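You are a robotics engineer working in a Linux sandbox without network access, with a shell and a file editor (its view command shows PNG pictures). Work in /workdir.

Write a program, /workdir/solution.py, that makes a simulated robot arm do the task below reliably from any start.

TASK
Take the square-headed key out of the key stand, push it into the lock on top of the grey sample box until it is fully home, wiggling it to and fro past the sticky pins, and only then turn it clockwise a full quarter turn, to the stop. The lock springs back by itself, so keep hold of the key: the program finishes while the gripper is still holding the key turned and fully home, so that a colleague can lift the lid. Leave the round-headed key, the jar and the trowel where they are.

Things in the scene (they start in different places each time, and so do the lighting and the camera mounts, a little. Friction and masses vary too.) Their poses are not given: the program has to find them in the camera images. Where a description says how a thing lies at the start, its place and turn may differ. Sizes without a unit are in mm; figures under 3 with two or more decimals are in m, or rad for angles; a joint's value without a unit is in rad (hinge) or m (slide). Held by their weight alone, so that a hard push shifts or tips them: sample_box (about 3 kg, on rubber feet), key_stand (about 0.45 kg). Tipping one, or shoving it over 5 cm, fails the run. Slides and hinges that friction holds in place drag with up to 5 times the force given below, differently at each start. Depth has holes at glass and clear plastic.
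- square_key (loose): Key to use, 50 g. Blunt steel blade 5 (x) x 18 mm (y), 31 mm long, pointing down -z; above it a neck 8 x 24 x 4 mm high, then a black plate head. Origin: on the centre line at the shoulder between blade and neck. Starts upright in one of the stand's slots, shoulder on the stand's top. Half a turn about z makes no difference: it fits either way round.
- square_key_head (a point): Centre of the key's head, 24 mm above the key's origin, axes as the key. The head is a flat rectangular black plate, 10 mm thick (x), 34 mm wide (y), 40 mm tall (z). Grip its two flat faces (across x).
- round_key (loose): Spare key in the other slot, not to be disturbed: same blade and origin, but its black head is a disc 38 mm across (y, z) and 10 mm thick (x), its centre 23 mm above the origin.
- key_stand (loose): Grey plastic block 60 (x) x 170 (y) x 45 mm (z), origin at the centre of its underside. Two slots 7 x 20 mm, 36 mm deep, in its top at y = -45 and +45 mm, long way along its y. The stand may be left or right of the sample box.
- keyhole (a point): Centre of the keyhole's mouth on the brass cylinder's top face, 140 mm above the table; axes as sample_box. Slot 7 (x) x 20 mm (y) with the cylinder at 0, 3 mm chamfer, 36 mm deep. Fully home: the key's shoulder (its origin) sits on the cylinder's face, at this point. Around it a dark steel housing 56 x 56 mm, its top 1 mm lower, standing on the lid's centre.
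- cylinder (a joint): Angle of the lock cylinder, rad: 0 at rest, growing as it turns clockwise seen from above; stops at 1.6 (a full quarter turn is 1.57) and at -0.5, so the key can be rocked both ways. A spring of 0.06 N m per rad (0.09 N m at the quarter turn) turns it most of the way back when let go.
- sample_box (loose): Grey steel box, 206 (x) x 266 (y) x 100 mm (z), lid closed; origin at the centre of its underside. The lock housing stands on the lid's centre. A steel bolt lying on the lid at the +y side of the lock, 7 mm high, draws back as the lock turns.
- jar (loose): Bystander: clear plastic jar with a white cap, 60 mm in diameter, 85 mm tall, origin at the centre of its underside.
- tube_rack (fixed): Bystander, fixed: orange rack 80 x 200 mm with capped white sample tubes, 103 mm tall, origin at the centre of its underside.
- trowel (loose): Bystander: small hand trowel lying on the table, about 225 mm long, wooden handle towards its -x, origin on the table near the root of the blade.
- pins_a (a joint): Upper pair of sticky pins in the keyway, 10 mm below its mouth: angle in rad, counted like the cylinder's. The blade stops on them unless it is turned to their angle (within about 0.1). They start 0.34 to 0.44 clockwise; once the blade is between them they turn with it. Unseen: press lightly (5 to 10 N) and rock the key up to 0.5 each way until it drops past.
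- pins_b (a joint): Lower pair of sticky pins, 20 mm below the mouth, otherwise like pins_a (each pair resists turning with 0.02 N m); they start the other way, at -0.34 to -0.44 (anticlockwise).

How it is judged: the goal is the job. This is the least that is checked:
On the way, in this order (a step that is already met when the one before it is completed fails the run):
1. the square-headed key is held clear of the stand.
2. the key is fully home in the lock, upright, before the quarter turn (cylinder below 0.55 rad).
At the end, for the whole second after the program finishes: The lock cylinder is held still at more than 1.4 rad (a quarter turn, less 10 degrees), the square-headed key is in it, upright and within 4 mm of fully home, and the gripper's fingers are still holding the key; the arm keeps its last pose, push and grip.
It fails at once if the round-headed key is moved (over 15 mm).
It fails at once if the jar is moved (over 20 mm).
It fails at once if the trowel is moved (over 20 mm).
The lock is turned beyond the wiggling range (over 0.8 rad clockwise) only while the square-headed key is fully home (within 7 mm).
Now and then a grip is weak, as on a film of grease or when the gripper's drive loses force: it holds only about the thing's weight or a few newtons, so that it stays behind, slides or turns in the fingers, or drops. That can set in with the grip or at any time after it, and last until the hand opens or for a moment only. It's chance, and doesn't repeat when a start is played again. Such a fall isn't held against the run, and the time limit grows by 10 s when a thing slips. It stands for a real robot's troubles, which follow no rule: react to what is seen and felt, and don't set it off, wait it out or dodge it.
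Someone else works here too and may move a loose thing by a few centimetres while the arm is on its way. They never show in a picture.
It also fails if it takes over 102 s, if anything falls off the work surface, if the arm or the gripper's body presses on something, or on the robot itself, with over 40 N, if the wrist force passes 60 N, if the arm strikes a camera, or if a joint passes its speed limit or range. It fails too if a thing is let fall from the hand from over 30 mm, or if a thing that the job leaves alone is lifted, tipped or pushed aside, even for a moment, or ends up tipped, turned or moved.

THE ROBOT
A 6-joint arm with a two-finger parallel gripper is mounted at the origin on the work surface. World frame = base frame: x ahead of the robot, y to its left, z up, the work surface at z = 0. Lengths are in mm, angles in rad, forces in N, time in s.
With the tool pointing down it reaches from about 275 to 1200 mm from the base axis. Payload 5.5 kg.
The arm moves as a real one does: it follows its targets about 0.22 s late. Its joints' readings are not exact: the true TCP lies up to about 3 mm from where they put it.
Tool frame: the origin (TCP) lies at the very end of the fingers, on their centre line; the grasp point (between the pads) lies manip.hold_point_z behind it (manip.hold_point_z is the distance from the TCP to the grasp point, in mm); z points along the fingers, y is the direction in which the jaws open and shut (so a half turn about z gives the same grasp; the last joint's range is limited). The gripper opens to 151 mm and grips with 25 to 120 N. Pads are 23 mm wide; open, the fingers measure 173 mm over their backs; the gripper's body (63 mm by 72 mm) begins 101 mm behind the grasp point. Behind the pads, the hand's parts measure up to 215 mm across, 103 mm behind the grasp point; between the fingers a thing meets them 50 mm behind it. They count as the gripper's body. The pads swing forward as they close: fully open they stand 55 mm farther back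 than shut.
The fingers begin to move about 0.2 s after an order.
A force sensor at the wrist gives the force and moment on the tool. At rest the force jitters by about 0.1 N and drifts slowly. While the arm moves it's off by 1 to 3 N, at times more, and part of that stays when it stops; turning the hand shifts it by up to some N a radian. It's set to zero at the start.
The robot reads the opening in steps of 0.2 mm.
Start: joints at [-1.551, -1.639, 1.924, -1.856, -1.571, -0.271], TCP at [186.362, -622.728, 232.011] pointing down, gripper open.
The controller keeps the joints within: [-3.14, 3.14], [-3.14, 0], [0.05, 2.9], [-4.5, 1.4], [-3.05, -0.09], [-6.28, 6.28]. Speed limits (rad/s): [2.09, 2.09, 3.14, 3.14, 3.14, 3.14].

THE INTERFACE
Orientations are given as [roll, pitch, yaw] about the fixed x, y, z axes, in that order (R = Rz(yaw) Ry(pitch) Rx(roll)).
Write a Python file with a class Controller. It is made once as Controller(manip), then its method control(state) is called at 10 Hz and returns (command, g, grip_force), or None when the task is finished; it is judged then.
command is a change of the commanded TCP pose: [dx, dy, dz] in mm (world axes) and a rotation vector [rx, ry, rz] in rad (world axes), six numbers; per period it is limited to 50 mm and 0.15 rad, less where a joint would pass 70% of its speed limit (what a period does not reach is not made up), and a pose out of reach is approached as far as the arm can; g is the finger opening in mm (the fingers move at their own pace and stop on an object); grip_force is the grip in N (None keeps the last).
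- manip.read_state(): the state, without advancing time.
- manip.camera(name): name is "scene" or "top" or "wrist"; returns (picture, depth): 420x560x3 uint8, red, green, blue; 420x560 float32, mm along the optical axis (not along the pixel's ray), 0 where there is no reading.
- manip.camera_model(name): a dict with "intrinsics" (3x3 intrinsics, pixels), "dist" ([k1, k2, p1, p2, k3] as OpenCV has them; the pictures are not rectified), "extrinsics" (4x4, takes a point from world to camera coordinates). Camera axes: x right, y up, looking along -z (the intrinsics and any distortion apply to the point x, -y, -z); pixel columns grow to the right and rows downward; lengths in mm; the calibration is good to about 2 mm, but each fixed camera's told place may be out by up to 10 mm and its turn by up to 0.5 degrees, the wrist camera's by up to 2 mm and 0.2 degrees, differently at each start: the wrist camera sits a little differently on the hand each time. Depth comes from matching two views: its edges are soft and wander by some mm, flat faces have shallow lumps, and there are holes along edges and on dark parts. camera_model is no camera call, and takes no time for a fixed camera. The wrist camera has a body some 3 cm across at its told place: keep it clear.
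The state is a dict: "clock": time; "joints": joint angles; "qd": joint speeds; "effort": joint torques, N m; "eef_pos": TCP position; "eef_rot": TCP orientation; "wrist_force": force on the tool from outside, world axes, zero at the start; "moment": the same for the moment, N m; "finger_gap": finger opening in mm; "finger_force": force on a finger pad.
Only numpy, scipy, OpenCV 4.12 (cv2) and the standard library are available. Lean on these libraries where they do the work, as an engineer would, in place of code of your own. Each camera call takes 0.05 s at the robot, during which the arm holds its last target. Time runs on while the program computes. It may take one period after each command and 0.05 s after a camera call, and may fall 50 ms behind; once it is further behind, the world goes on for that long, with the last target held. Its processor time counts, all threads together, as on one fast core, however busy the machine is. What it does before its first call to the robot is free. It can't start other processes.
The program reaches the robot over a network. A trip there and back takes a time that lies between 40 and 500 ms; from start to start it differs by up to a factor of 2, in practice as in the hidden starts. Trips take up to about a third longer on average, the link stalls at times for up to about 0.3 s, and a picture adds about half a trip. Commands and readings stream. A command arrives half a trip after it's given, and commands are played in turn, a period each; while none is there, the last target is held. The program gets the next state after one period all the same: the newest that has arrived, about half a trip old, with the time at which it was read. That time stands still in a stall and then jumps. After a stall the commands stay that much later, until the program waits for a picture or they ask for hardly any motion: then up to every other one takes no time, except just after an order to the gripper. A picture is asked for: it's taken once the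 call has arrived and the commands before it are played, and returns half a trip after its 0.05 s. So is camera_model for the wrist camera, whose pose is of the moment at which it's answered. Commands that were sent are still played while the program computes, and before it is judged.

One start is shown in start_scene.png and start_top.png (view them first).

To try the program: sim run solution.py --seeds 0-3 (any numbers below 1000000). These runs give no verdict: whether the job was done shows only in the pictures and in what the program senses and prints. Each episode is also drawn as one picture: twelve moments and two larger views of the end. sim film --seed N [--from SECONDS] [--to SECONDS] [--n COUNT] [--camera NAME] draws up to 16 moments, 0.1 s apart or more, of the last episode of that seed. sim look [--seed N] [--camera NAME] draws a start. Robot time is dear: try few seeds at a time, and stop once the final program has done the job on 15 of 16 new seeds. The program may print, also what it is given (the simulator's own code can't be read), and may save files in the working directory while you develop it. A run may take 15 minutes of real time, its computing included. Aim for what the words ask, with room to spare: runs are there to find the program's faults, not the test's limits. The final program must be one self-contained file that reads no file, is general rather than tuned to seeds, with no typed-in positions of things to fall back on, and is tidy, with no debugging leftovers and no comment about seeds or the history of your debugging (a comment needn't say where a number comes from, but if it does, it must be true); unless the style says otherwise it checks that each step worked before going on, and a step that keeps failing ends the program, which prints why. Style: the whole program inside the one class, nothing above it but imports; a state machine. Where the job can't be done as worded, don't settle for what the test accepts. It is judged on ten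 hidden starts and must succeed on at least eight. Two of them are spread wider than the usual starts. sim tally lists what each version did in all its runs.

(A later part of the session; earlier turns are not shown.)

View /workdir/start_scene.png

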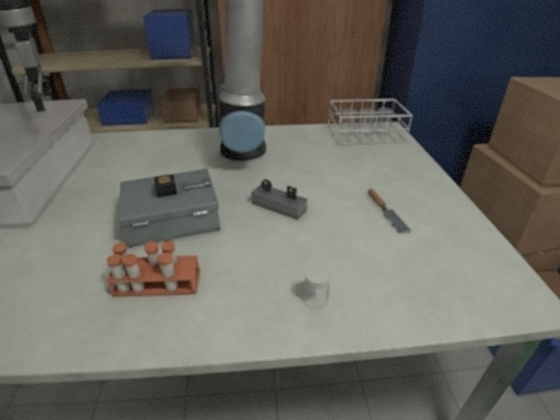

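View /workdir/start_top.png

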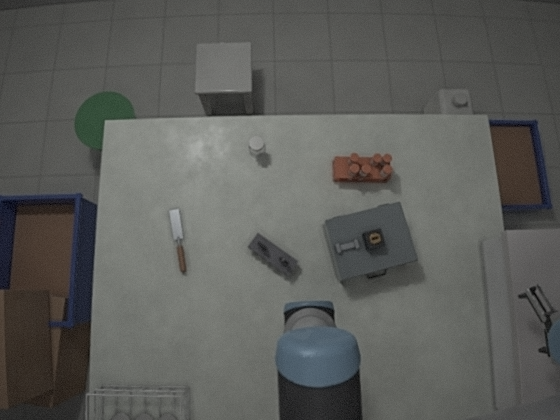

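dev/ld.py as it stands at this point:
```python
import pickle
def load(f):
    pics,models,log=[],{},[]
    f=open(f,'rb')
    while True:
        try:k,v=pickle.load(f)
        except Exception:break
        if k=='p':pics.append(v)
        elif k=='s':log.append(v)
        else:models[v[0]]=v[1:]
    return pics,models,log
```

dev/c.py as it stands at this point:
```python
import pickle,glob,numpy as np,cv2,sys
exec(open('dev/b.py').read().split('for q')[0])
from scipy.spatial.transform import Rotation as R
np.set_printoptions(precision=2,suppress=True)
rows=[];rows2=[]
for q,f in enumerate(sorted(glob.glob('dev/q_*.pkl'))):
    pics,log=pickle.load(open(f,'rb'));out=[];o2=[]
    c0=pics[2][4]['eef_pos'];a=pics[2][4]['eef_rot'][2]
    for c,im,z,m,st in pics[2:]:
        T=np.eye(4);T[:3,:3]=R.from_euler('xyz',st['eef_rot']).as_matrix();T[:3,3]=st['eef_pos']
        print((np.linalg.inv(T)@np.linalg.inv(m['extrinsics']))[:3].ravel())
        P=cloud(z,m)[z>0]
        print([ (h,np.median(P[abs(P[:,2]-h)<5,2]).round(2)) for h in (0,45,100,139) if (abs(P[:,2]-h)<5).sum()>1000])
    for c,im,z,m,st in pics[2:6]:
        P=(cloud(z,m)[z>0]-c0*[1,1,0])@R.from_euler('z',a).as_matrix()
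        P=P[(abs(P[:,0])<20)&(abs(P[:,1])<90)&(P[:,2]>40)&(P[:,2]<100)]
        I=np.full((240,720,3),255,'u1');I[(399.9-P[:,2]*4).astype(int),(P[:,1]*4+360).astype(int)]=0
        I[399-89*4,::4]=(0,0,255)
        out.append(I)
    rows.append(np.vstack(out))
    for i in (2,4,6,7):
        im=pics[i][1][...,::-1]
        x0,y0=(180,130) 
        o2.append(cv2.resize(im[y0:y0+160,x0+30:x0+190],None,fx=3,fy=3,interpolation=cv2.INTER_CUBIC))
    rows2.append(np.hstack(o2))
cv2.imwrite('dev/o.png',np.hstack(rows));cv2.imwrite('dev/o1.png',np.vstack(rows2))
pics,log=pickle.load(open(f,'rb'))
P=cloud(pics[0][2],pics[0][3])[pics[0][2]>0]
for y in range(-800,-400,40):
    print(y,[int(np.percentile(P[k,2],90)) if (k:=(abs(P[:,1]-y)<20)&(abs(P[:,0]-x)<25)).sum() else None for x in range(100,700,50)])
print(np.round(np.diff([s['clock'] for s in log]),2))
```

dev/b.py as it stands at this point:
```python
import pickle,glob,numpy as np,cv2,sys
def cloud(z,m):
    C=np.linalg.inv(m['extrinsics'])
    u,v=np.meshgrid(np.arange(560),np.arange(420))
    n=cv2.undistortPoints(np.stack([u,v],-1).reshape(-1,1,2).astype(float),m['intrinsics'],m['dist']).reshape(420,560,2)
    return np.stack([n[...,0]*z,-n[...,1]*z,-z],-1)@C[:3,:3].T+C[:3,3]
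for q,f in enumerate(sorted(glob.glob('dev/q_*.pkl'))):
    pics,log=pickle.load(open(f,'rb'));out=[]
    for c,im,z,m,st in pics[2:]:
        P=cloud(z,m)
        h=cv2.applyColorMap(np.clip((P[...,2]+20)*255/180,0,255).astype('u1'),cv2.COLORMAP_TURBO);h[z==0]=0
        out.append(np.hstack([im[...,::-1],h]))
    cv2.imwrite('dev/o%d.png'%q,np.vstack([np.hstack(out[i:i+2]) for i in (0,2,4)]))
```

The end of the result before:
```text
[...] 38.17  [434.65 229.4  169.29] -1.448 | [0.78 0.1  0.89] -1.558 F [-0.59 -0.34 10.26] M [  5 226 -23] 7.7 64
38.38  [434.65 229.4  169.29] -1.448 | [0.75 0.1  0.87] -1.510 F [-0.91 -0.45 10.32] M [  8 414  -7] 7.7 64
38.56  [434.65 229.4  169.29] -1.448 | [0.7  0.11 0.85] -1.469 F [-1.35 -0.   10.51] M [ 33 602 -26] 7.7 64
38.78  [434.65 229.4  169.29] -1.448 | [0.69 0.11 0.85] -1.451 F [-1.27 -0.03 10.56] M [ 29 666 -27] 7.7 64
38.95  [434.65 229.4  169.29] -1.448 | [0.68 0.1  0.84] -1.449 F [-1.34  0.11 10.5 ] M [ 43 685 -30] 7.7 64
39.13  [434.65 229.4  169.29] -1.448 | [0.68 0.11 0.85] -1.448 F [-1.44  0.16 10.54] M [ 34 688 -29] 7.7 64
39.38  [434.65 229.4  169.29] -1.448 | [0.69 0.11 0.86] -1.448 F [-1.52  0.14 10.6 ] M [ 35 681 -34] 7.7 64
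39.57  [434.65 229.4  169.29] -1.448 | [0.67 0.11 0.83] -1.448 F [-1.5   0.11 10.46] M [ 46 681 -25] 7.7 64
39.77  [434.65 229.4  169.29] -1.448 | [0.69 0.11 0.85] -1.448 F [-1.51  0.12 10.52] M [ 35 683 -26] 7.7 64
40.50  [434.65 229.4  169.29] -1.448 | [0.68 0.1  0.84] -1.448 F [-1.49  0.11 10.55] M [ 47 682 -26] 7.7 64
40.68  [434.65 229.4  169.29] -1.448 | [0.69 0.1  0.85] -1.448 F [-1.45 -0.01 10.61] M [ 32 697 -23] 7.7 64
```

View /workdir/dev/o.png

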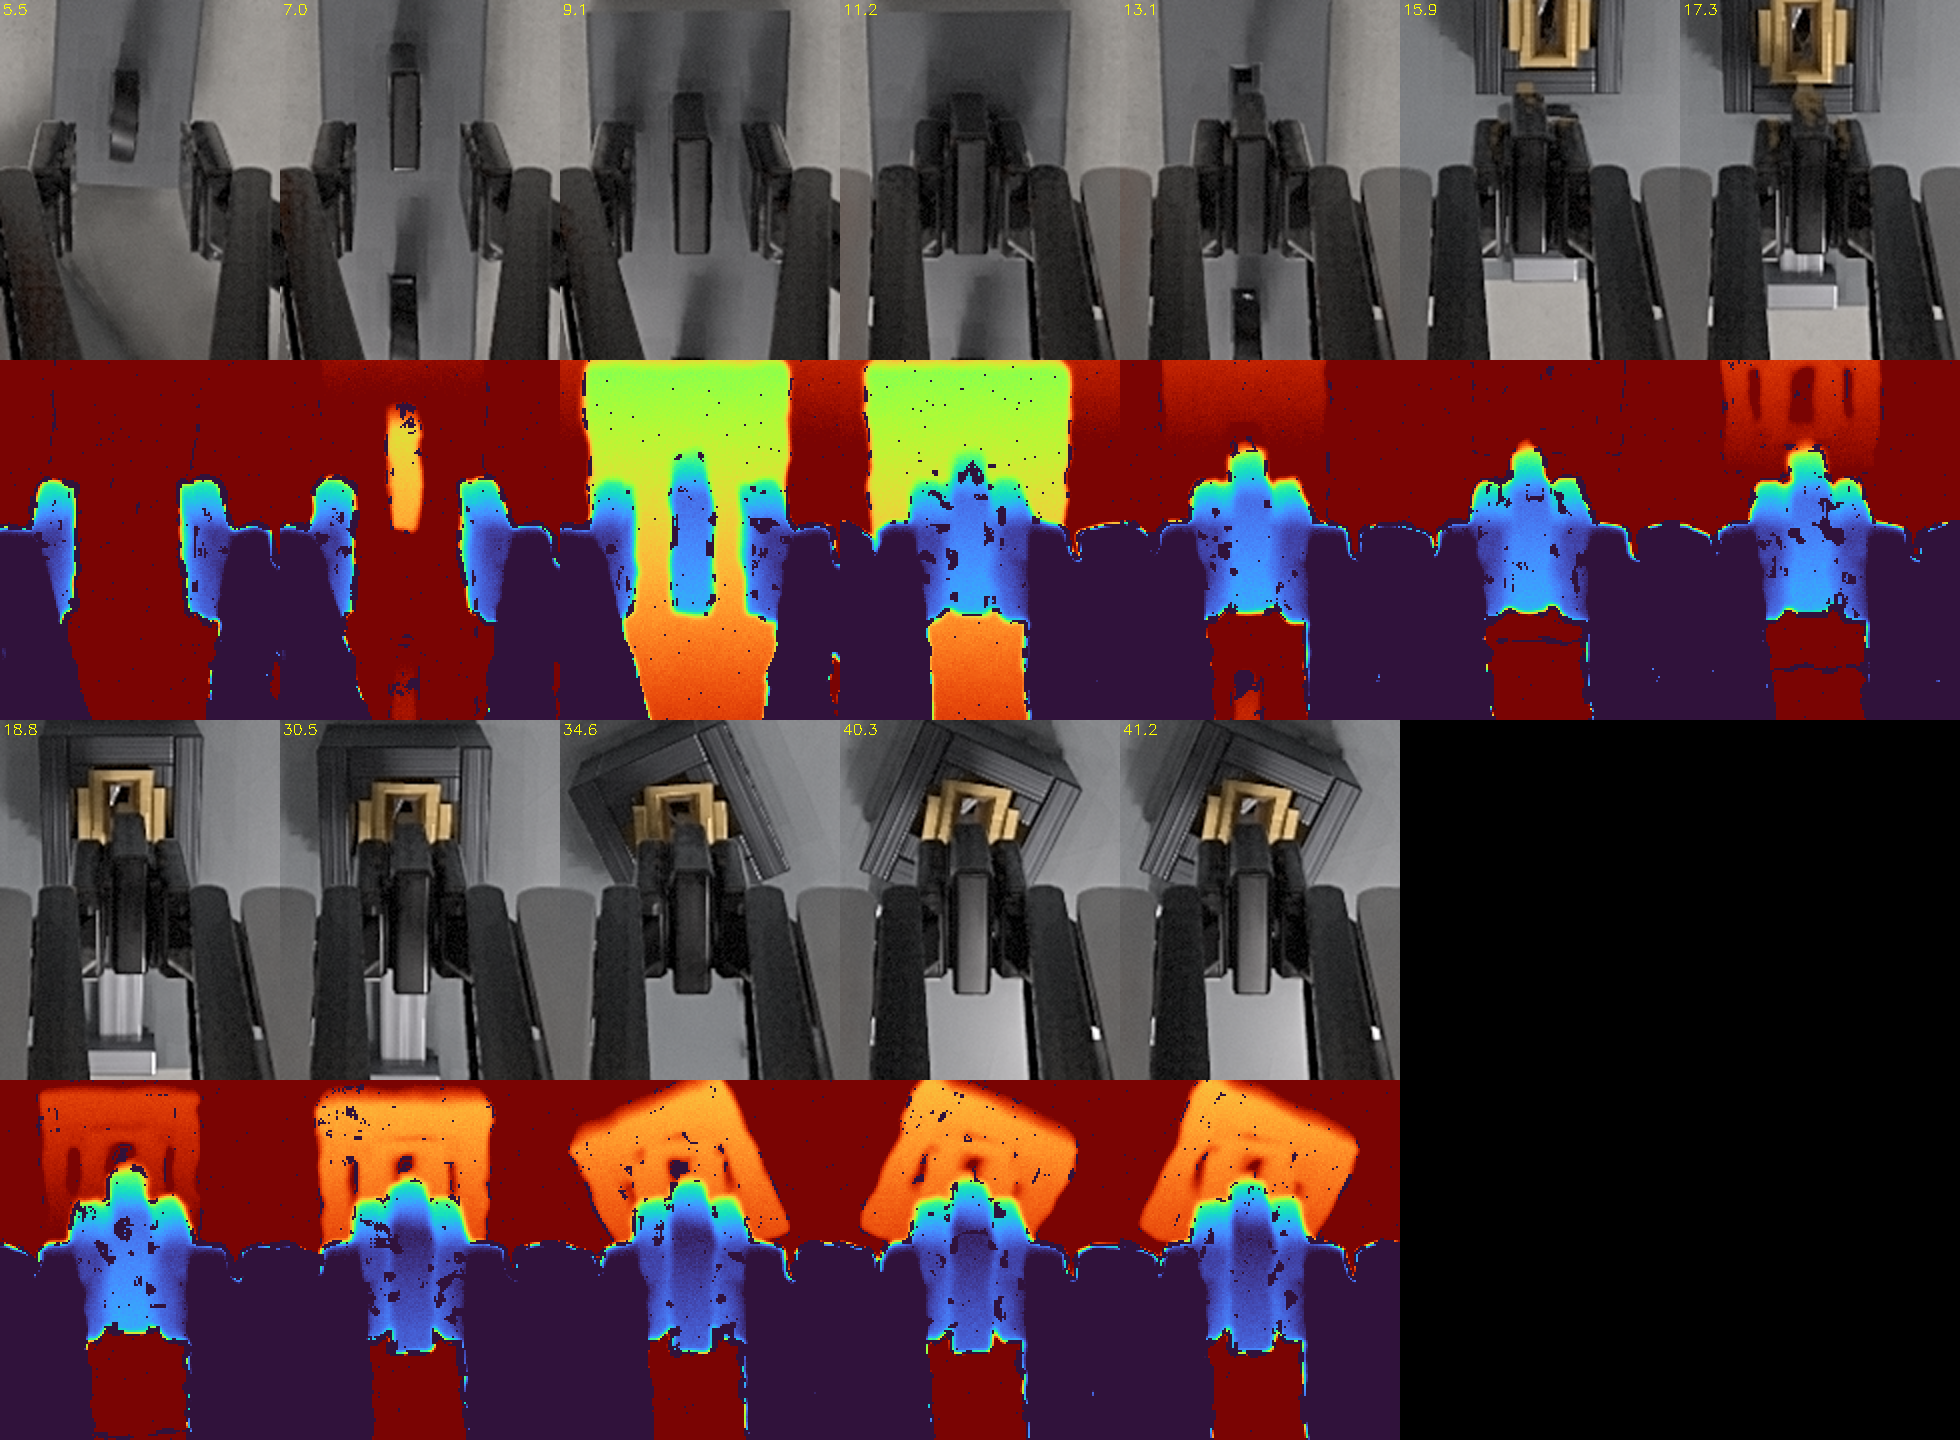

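```bash
cd /workdir; cat > dev/d.py <<'E'
import sys,numpy as np,cv2
from ld import load
from scipy.spatial.transform import Rotation as R
exec(open('dev/b.py').read().split('for q')[0])
np.set_printoptions(precision=2,suppress=True,linewidth=200)
pics,models,log=load(sys.argv[1])
def T(st):
    T=np.eye(4);T[:3,:3]=R.from_euler('xyz',st['eef_rot']).as_matrix();T[:3,3]=st['eef_pos'];return T
m,s0=models['wrist'];X=np.linalg.inv(T(s0))@np.linalg.inv(m['extrinsics']);print(X)
c=np.array([434.65,229.4,141.2]);yaw=-.3023
out=[];prof=[]
for n,im,z,st,ph in pics[1:]:
    P=cloud(z,dict(m,extrinsics=np.linalg.inv(X)))[z>0]
    P=P[(abs(P[:,1])<3)&(abs(P[:,0])<40)&(P[:,2]>-70)&(P[:,2]<60)]
    I=np.full((520,320,3),255,'u1');I[(P[:,2]*4+280).astype(int),(P[:,0]*4+160).astype(int)]=0
    cv2.rectangle(I,(160-68,280-34*4),(160+68,280+6*4),(0,0,255));cv2.rectangle(I,(160-36,280+40),(160+36,280+41*4),(0,0,255))
    cv2.putText(I,'%.1f'%st['clock'],(2,14),0,.5,(0,0,255));prof.append(I)
    if st['clock']<15:continue
    g=np.arange(-40,40,.2);A,B=np.meshgrid(g,g)
    W=c+np.stack([A,-B,0*A],-1)@R.from_euler('z',yaw).as_matrix().T
    E=np.linalg.inv(T(st)@X);Q=(W@E[:3,:3].T+E[:3,3])*[1,-1,-1]
    uv=cv2.projectPoints(Q.reshape(-1,3),np.zeros(3),np.zeros(3),m['intrinsics'],m['dist'])[0].reshape(400,400,2).astype('f4')
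    I=cv2.remap(im[...,::-1],uv[...,0],uv[...,1],cv2.INTER_CUBIC)
    cv2.rectangle(I,(200-17,150),(200+17,250),(0,0,255));cv2.rectangle(I,(200-32,135),(200+32,265),(0,255,0));out.append(I)
cv2.imwrite('dev/o.png',np.hstack(out[:5]));cv2.imwrite('dev/o1.png',np.hstack(prof[2:9]))
E
python3 dev/d.py $(ls dev/r_*.pkl|tail -1)
```

View /workdir/dev/o.png

View /workdir/dev/o1.png

```text
[[   0.      0.95    0.32   85.82]
 [   1.     -0.     -0.     -5.44]
 [  -0.      0.32   -0.95 -223.99]
 [   0.      0.      0.      1.  ]]
```

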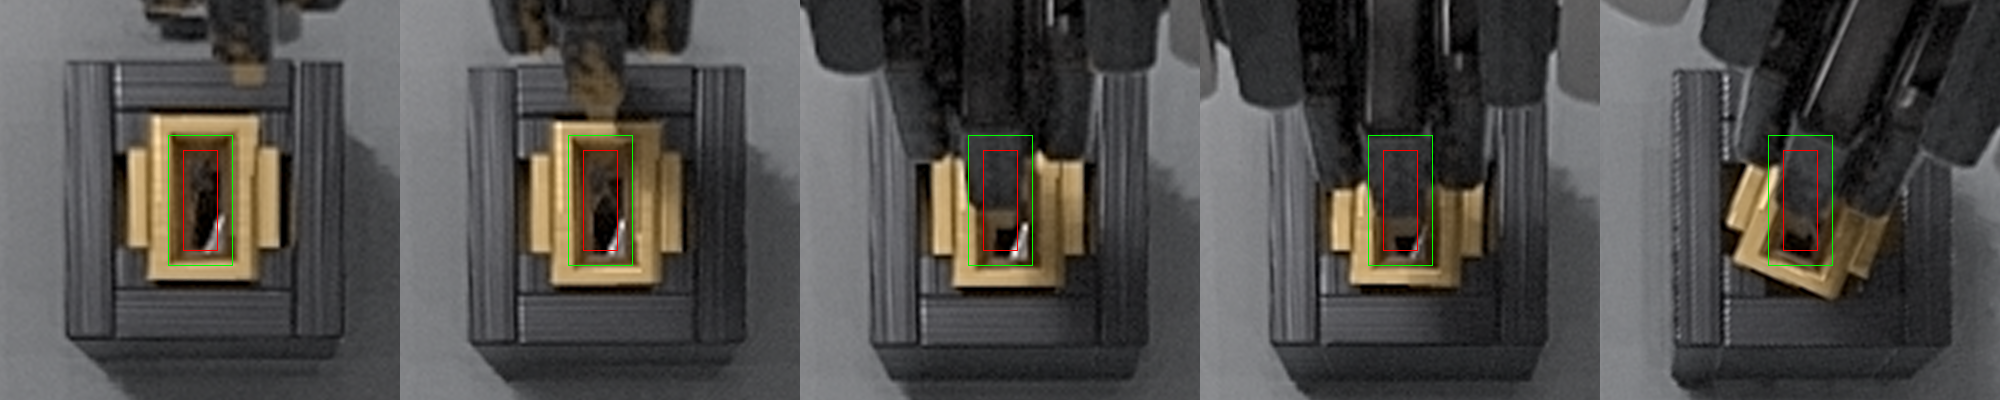

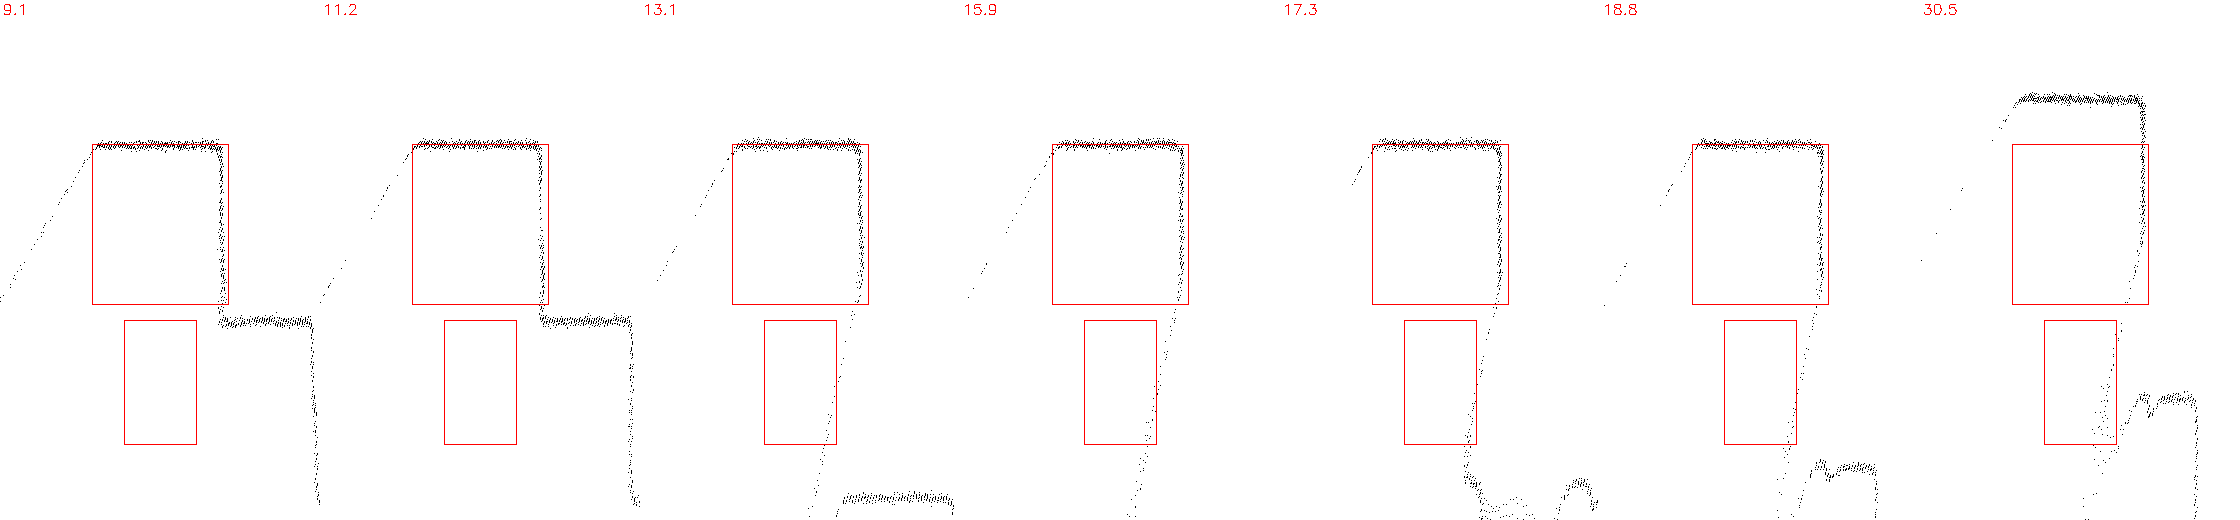

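```bash
cd /workdir; cat > dev/e.py <<'E'
import sys,numpy as np,cv2,pickle,glob
from ld import load
from scipy.spatial.transform import Rotation as R
exec(open('dev/b.py').read().split('for q')[0])
np.set_printoptions(precision=2,suppress=True,linewidth=200)
def T(st):
    T=np.eye(4);T[:3,:3]=R.from_euler('xyz',st['eef_rot']).as_matrix();T[:3,3]=st['eef_pos'];return T
L=[]
for f in sorted(glob.glob('dev/q_*.pkl')):
    pics,log=pickle.load(open(f,'rb'))
    for c,im,z,m,st in pics[2:5]+pics[6:7]: L.append((z,dict(m,extrinsics=m['extrinsics']@T(st)),st['finger_gap']))
pics,models,log=load(sorted(glob.glob('dev/r_*.pkl'))[-1]);m,s0=models['wrist']
for n,im,z,st,ph in pics[1:3]+pics[5:7]:L.append((z,dict(m,extrinsics=m['extrinsics']@T(s0)),st['finger_gap']))
out=[]
for z,m,g in L:
    P=cloud(z,m)[z>0];P=P[(P[:,2]<3)&(abs(P[:,1])<70)&(abs(P[:,0])<30)&(P[:,2]>-110)]
    I=np.full((460,800,3),255,'u1');I[(P[:,2]*4+440).astype(int),(P[:,1]*4+280).astype(int)]=0
    Q=P[abs(P[:,1])>g/2];I[(Q[:,2]*4+440).astype(int),(Q[:,0]*4+680).astype(int)]=(200,0,0);I[::3,680+46]=(0,0,255);I[::3,280]=(0,0,255)
    out.append(I)
    r=[]
    for s in(-1,1):
        Q=P[(P[:,2]>-30)&(P[:,2]<-8)&(s*P[:,1]>g/2+1)&(s*P[:,1]<g/2+10)&(P[:,0]>5)]
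        W=P[(P[:,2]>-100)&(P[:,2]<-70)&(s*P[:,1]>0)&(P[:,0]>12)]
        r+=[np.median(Q[:,0]),np.median(W[:,0]),W[:,1].mean()]
    print(g,m['intrinsics'][0],np.array(r),(r[2]+r[5])/2)
cv2.imwrite('dev/o.png',np.vstack([np.hstack([out[i],out[i+3]]) for i in (0,4,8)]))
E
python3 dev/e.py
```

View /workdir/dev/o.png

```text
39.936 [406.39   0.   274.78] [  9.37  18.39 -40.01   9.19  18.28  39.91] -0.05030221689505865
39.936 [406.39   0.   274.78] [  9.24  18.39 -40.1    9.17  18.32  40.27] 0.08914958564881559
39.936 [406.39   0.   274.78] [  9.15  18.42 -39.88   9.06  18.37  40.02] 0.06913725794618841
9.984 [406.39   0.   274.78] [  9.45  18.34 -27.92   9.24  18.3   28.02] 0.05012829351569437
39.936 [406.39   0.   274.78] [ 10.61  19.22 -37.9   10.54  19.14  36.4 ] -0.7498799238628173
39.936 [406.39   0.   274.78] [ 10.16  19.21 -37.51  10.53  19.29  36.42] -0.5471964111393568
39.936 [406.39   0.   274.78] [ 10.47  19.28 -37.42  10.61  19.2   36.85] -0.2839478948014218
9.984 [406.39   0.   274.78] [ 10.38  19.33 -26.33   9.99  19.17  25.47] -0.431698939074149
29.951999999999998 [406.39   0.   274.78] [  9.04  18.44 -36.07   9.49  18.43  36.12] 0.02484499666378781
29.951999999999998 [406.39   0.   274.78] [  9.39  18.35 -35.85   9.42  18.42  36.08] 0.11782968866708643
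9.408 [406.39   0.   274.78] [  9.57  18.25 -27.76   9.09  18.31  27.75] -0.007613278627260911
9.408 [406.39   0.   274.78] [  9.4   18.38 -27.83   9.32  18.38  27.84] 0.001397820145054851
```

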